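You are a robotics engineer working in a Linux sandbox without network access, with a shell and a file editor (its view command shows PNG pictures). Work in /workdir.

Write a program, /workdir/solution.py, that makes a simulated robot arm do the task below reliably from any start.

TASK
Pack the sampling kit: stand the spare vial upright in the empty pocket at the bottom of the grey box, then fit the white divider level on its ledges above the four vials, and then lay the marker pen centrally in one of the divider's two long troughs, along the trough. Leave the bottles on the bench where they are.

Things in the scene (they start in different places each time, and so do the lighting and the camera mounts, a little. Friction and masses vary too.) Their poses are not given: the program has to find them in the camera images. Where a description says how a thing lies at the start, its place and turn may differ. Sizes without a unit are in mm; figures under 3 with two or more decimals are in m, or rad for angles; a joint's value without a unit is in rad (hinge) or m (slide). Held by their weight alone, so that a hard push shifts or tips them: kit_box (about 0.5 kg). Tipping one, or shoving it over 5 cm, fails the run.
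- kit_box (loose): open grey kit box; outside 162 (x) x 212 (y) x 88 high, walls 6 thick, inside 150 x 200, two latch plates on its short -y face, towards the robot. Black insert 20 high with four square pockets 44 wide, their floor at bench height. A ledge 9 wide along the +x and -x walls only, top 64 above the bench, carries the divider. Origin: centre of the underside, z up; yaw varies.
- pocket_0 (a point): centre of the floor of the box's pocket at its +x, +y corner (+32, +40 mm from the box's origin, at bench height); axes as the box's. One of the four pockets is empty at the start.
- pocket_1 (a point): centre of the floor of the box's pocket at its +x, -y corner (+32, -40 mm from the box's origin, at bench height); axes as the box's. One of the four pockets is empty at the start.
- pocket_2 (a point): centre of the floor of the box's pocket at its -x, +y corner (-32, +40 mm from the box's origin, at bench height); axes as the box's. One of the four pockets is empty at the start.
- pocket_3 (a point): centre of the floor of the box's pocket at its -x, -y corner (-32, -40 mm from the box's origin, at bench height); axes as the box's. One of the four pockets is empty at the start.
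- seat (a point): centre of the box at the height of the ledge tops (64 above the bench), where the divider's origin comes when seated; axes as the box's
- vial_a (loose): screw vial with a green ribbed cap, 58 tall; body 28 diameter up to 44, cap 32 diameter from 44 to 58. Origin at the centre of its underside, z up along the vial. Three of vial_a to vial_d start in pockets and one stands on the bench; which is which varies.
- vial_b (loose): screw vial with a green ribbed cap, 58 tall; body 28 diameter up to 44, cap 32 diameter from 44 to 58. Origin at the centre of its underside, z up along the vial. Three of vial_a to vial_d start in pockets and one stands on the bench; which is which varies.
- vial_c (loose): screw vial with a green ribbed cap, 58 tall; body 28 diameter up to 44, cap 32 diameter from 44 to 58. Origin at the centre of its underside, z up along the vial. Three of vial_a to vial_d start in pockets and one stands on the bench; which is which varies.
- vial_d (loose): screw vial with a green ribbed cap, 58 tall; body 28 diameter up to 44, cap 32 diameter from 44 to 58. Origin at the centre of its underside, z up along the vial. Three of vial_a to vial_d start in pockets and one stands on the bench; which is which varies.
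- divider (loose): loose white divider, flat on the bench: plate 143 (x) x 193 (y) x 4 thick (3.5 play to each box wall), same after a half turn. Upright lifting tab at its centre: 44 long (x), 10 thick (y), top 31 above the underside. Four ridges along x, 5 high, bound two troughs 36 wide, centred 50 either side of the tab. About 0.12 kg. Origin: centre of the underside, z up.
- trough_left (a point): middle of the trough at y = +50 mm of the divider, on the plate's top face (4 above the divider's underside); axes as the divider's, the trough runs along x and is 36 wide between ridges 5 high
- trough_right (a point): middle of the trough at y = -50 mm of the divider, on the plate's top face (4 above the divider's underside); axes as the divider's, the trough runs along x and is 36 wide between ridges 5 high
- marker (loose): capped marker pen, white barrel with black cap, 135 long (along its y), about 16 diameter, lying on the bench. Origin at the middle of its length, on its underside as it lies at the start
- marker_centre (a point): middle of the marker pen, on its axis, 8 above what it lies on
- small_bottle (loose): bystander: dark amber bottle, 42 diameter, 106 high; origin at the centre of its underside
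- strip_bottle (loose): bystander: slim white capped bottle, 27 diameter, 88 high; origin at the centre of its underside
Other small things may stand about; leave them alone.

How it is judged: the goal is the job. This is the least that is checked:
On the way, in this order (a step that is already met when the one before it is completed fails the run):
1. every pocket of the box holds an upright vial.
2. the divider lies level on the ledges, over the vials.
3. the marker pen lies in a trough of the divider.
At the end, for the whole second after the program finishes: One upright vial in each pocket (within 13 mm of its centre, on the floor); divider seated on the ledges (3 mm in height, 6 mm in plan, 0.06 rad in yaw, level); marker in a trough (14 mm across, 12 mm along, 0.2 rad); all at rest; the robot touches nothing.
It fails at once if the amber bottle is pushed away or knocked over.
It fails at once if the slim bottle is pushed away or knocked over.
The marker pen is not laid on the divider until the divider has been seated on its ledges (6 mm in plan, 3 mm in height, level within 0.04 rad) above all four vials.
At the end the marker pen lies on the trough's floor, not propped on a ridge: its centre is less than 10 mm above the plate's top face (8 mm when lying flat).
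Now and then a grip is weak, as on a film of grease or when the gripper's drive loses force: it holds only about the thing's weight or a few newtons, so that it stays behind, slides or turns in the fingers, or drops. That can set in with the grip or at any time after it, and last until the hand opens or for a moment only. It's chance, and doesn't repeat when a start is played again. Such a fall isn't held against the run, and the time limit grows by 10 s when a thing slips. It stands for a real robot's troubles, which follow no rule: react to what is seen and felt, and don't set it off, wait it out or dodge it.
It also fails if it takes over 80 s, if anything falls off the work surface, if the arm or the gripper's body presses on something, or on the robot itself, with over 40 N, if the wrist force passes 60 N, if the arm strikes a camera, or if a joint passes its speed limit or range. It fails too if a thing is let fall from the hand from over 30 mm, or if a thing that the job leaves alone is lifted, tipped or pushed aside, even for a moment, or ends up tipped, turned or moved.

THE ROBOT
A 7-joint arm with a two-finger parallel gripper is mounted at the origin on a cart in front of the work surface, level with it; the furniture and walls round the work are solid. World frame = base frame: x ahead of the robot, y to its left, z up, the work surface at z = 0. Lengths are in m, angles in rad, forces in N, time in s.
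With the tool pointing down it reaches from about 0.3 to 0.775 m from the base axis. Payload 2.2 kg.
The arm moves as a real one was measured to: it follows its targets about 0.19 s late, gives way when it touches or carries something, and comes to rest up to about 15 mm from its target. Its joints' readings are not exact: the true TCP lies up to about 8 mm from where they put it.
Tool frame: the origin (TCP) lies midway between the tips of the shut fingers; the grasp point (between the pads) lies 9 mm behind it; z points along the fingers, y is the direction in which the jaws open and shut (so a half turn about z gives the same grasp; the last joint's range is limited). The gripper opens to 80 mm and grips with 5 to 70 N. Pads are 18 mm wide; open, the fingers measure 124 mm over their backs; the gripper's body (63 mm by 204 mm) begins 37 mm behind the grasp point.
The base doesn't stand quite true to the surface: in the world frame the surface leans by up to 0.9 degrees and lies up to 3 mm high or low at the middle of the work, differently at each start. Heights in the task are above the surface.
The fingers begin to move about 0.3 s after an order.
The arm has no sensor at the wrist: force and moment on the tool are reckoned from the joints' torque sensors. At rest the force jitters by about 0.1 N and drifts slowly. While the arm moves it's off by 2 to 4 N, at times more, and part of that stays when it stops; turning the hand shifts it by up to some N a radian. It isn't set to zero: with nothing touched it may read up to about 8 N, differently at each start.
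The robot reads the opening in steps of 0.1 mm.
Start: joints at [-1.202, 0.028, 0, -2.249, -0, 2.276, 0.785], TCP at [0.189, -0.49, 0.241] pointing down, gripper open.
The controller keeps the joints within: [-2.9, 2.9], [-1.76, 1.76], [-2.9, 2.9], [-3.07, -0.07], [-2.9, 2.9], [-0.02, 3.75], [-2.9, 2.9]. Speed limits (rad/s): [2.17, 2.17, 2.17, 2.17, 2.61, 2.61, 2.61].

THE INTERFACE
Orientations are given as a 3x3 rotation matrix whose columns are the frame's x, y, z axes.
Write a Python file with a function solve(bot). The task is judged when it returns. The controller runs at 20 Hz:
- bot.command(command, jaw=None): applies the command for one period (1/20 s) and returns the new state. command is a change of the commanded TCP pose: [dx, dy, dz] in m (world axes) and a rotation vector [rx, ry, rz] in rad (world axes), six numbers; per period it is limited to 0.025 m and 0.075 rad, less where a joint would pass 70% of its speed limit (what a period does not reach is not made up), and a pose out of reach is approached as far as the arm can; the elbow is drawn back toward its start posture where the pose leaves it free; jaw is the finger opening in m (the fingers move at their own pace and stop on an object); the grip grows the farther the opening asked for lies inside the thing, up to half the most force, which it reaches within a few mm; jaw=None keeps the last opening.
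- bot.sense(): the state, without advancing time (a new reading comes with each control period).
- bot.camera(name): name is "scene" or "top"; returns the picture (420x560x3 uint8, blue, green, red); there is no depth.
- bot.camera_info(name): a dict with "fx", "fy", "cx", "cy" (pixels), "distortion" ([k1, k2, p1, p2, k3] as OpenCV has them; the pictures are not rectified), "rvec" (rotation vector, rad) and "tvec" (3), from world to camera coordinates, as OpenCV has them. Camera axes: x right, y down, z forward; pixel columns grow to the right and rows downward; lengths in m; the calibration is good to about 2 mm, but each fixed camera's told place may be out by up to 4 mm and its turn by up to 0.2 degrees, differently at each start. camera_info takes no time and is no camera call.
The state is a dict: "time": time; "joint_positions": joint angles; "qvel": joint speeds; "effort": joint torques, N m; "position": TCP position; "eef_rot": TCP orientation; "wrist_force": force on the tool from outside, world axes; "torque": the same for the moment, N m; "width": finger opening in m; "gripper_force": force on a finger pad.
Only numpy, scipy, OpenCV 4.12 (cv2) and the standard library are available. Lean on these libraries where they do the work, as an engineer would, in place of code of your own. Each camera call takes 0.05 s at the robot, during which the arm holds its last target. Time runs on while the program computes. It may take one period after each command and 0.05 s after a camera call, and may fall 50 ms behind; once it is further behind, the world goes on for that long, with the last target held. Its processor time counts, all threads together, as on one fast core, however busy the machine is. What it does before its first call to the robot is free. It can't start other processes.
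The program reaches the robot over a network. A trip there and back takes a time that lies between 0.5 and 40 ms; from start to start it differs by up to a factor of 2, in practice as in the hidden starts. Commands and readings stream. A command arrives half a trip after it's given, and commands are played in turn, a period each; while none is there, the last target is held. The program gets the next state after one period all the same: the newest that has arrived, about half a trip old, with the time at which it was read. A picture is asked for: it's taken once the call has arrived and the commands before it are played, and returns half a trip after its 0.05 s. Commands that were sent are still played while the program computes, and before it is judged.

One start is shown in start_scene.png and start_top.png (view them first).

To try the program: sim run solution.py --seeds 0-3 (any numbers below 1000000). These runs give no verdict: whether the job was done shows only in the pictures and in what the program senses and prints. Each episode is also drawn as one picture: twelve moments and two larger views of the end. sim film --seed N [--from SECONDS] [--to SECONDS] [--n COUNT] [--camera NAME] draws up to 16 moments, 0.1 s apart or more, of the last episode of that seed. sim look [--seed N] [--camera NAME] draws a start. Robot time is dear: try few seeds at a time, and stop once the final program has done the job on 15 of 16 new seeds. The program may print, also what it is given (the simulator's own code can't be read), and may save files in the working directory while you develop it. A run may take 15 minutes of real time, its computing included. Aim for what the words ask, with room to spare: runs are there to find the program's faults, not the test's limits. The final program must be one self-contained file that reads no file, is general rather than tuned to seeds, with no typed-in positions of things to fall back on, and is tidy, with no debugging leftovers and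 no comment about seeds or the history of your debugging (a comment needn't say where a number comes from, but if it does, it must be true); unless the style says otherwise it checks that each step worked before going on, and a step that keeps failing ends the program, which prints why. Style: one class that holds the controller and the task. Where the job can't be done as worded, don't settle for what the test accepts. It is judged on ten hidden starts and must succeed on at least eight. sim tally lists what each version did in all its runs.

View /workdir/start_scene.png

View /workdir/start_top.png

```bash
cd /workdir; ls -la; sim --help; sim run --help; sim look --help; sim film --help; nproc; python3 -c "import matplotlib; print('mpl')"
```

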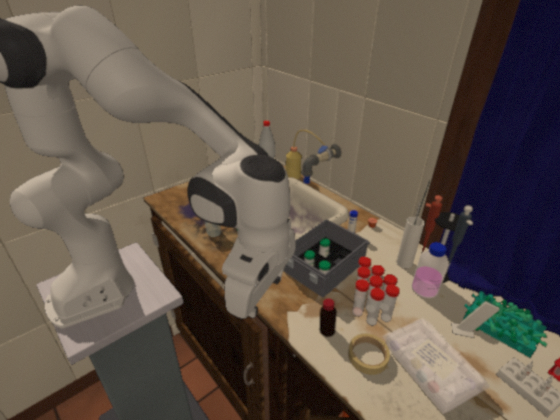

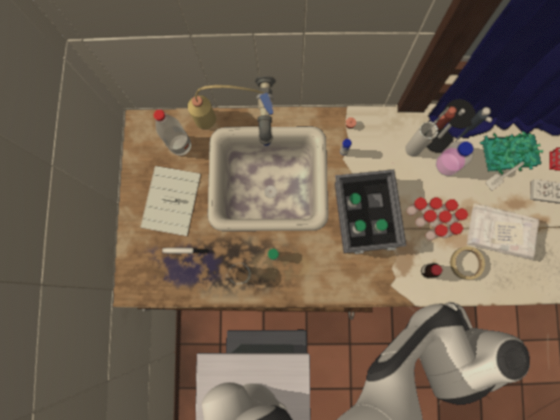

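```text
total 596
drwxr-xr-x  3 agent agent   4096 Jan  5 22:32 .
drwxr-xr-x 23 root  root    4096 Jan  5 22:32 ..
drwxr-xr-x  2 agent agent   4096 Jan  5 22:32 pics
-rw-r--r--  1 agent agent 334820 Jan  1  1970 start_scene.png
-rw-r--r--  1 agent agent 258919 Jan  1  1970 start_top.png
usage: sim [-h] {run,look,film,tally} ...

positional arguments:
  {run,look,film,tally}

options:
  -h, --help            show this help message and exit
usage: sim run [-h] [--seeds SEEDS] [--film] program

positional arguments:
  program

options:
  -h, --help     show this help message and exit
  --seeds SEEDS
  --film
usage: sim look [-h] [--seed SEED] [--camera CAMERA]

options:
  -h, --help       show this help message and exit
  --seed SEED
  --camera CAMERA
usage: sim film [-h] [--seed SEED] [--from START] [--to STOP] [--n N]
                [--camera CAMERA]

options:
  -h, --help       show this help message and exit
  --seed SEED
  --from START
  --to STOP
  --n N
  --camera CAMERA
4
Traceback (most recent call last):
  File "<string>", line 1, in <module>
    import matplotlib; print('mpl')
    ^^^^^^^^^^^^^^^^^
ModuleNotFoundError: No module named 'matplotlib'
```

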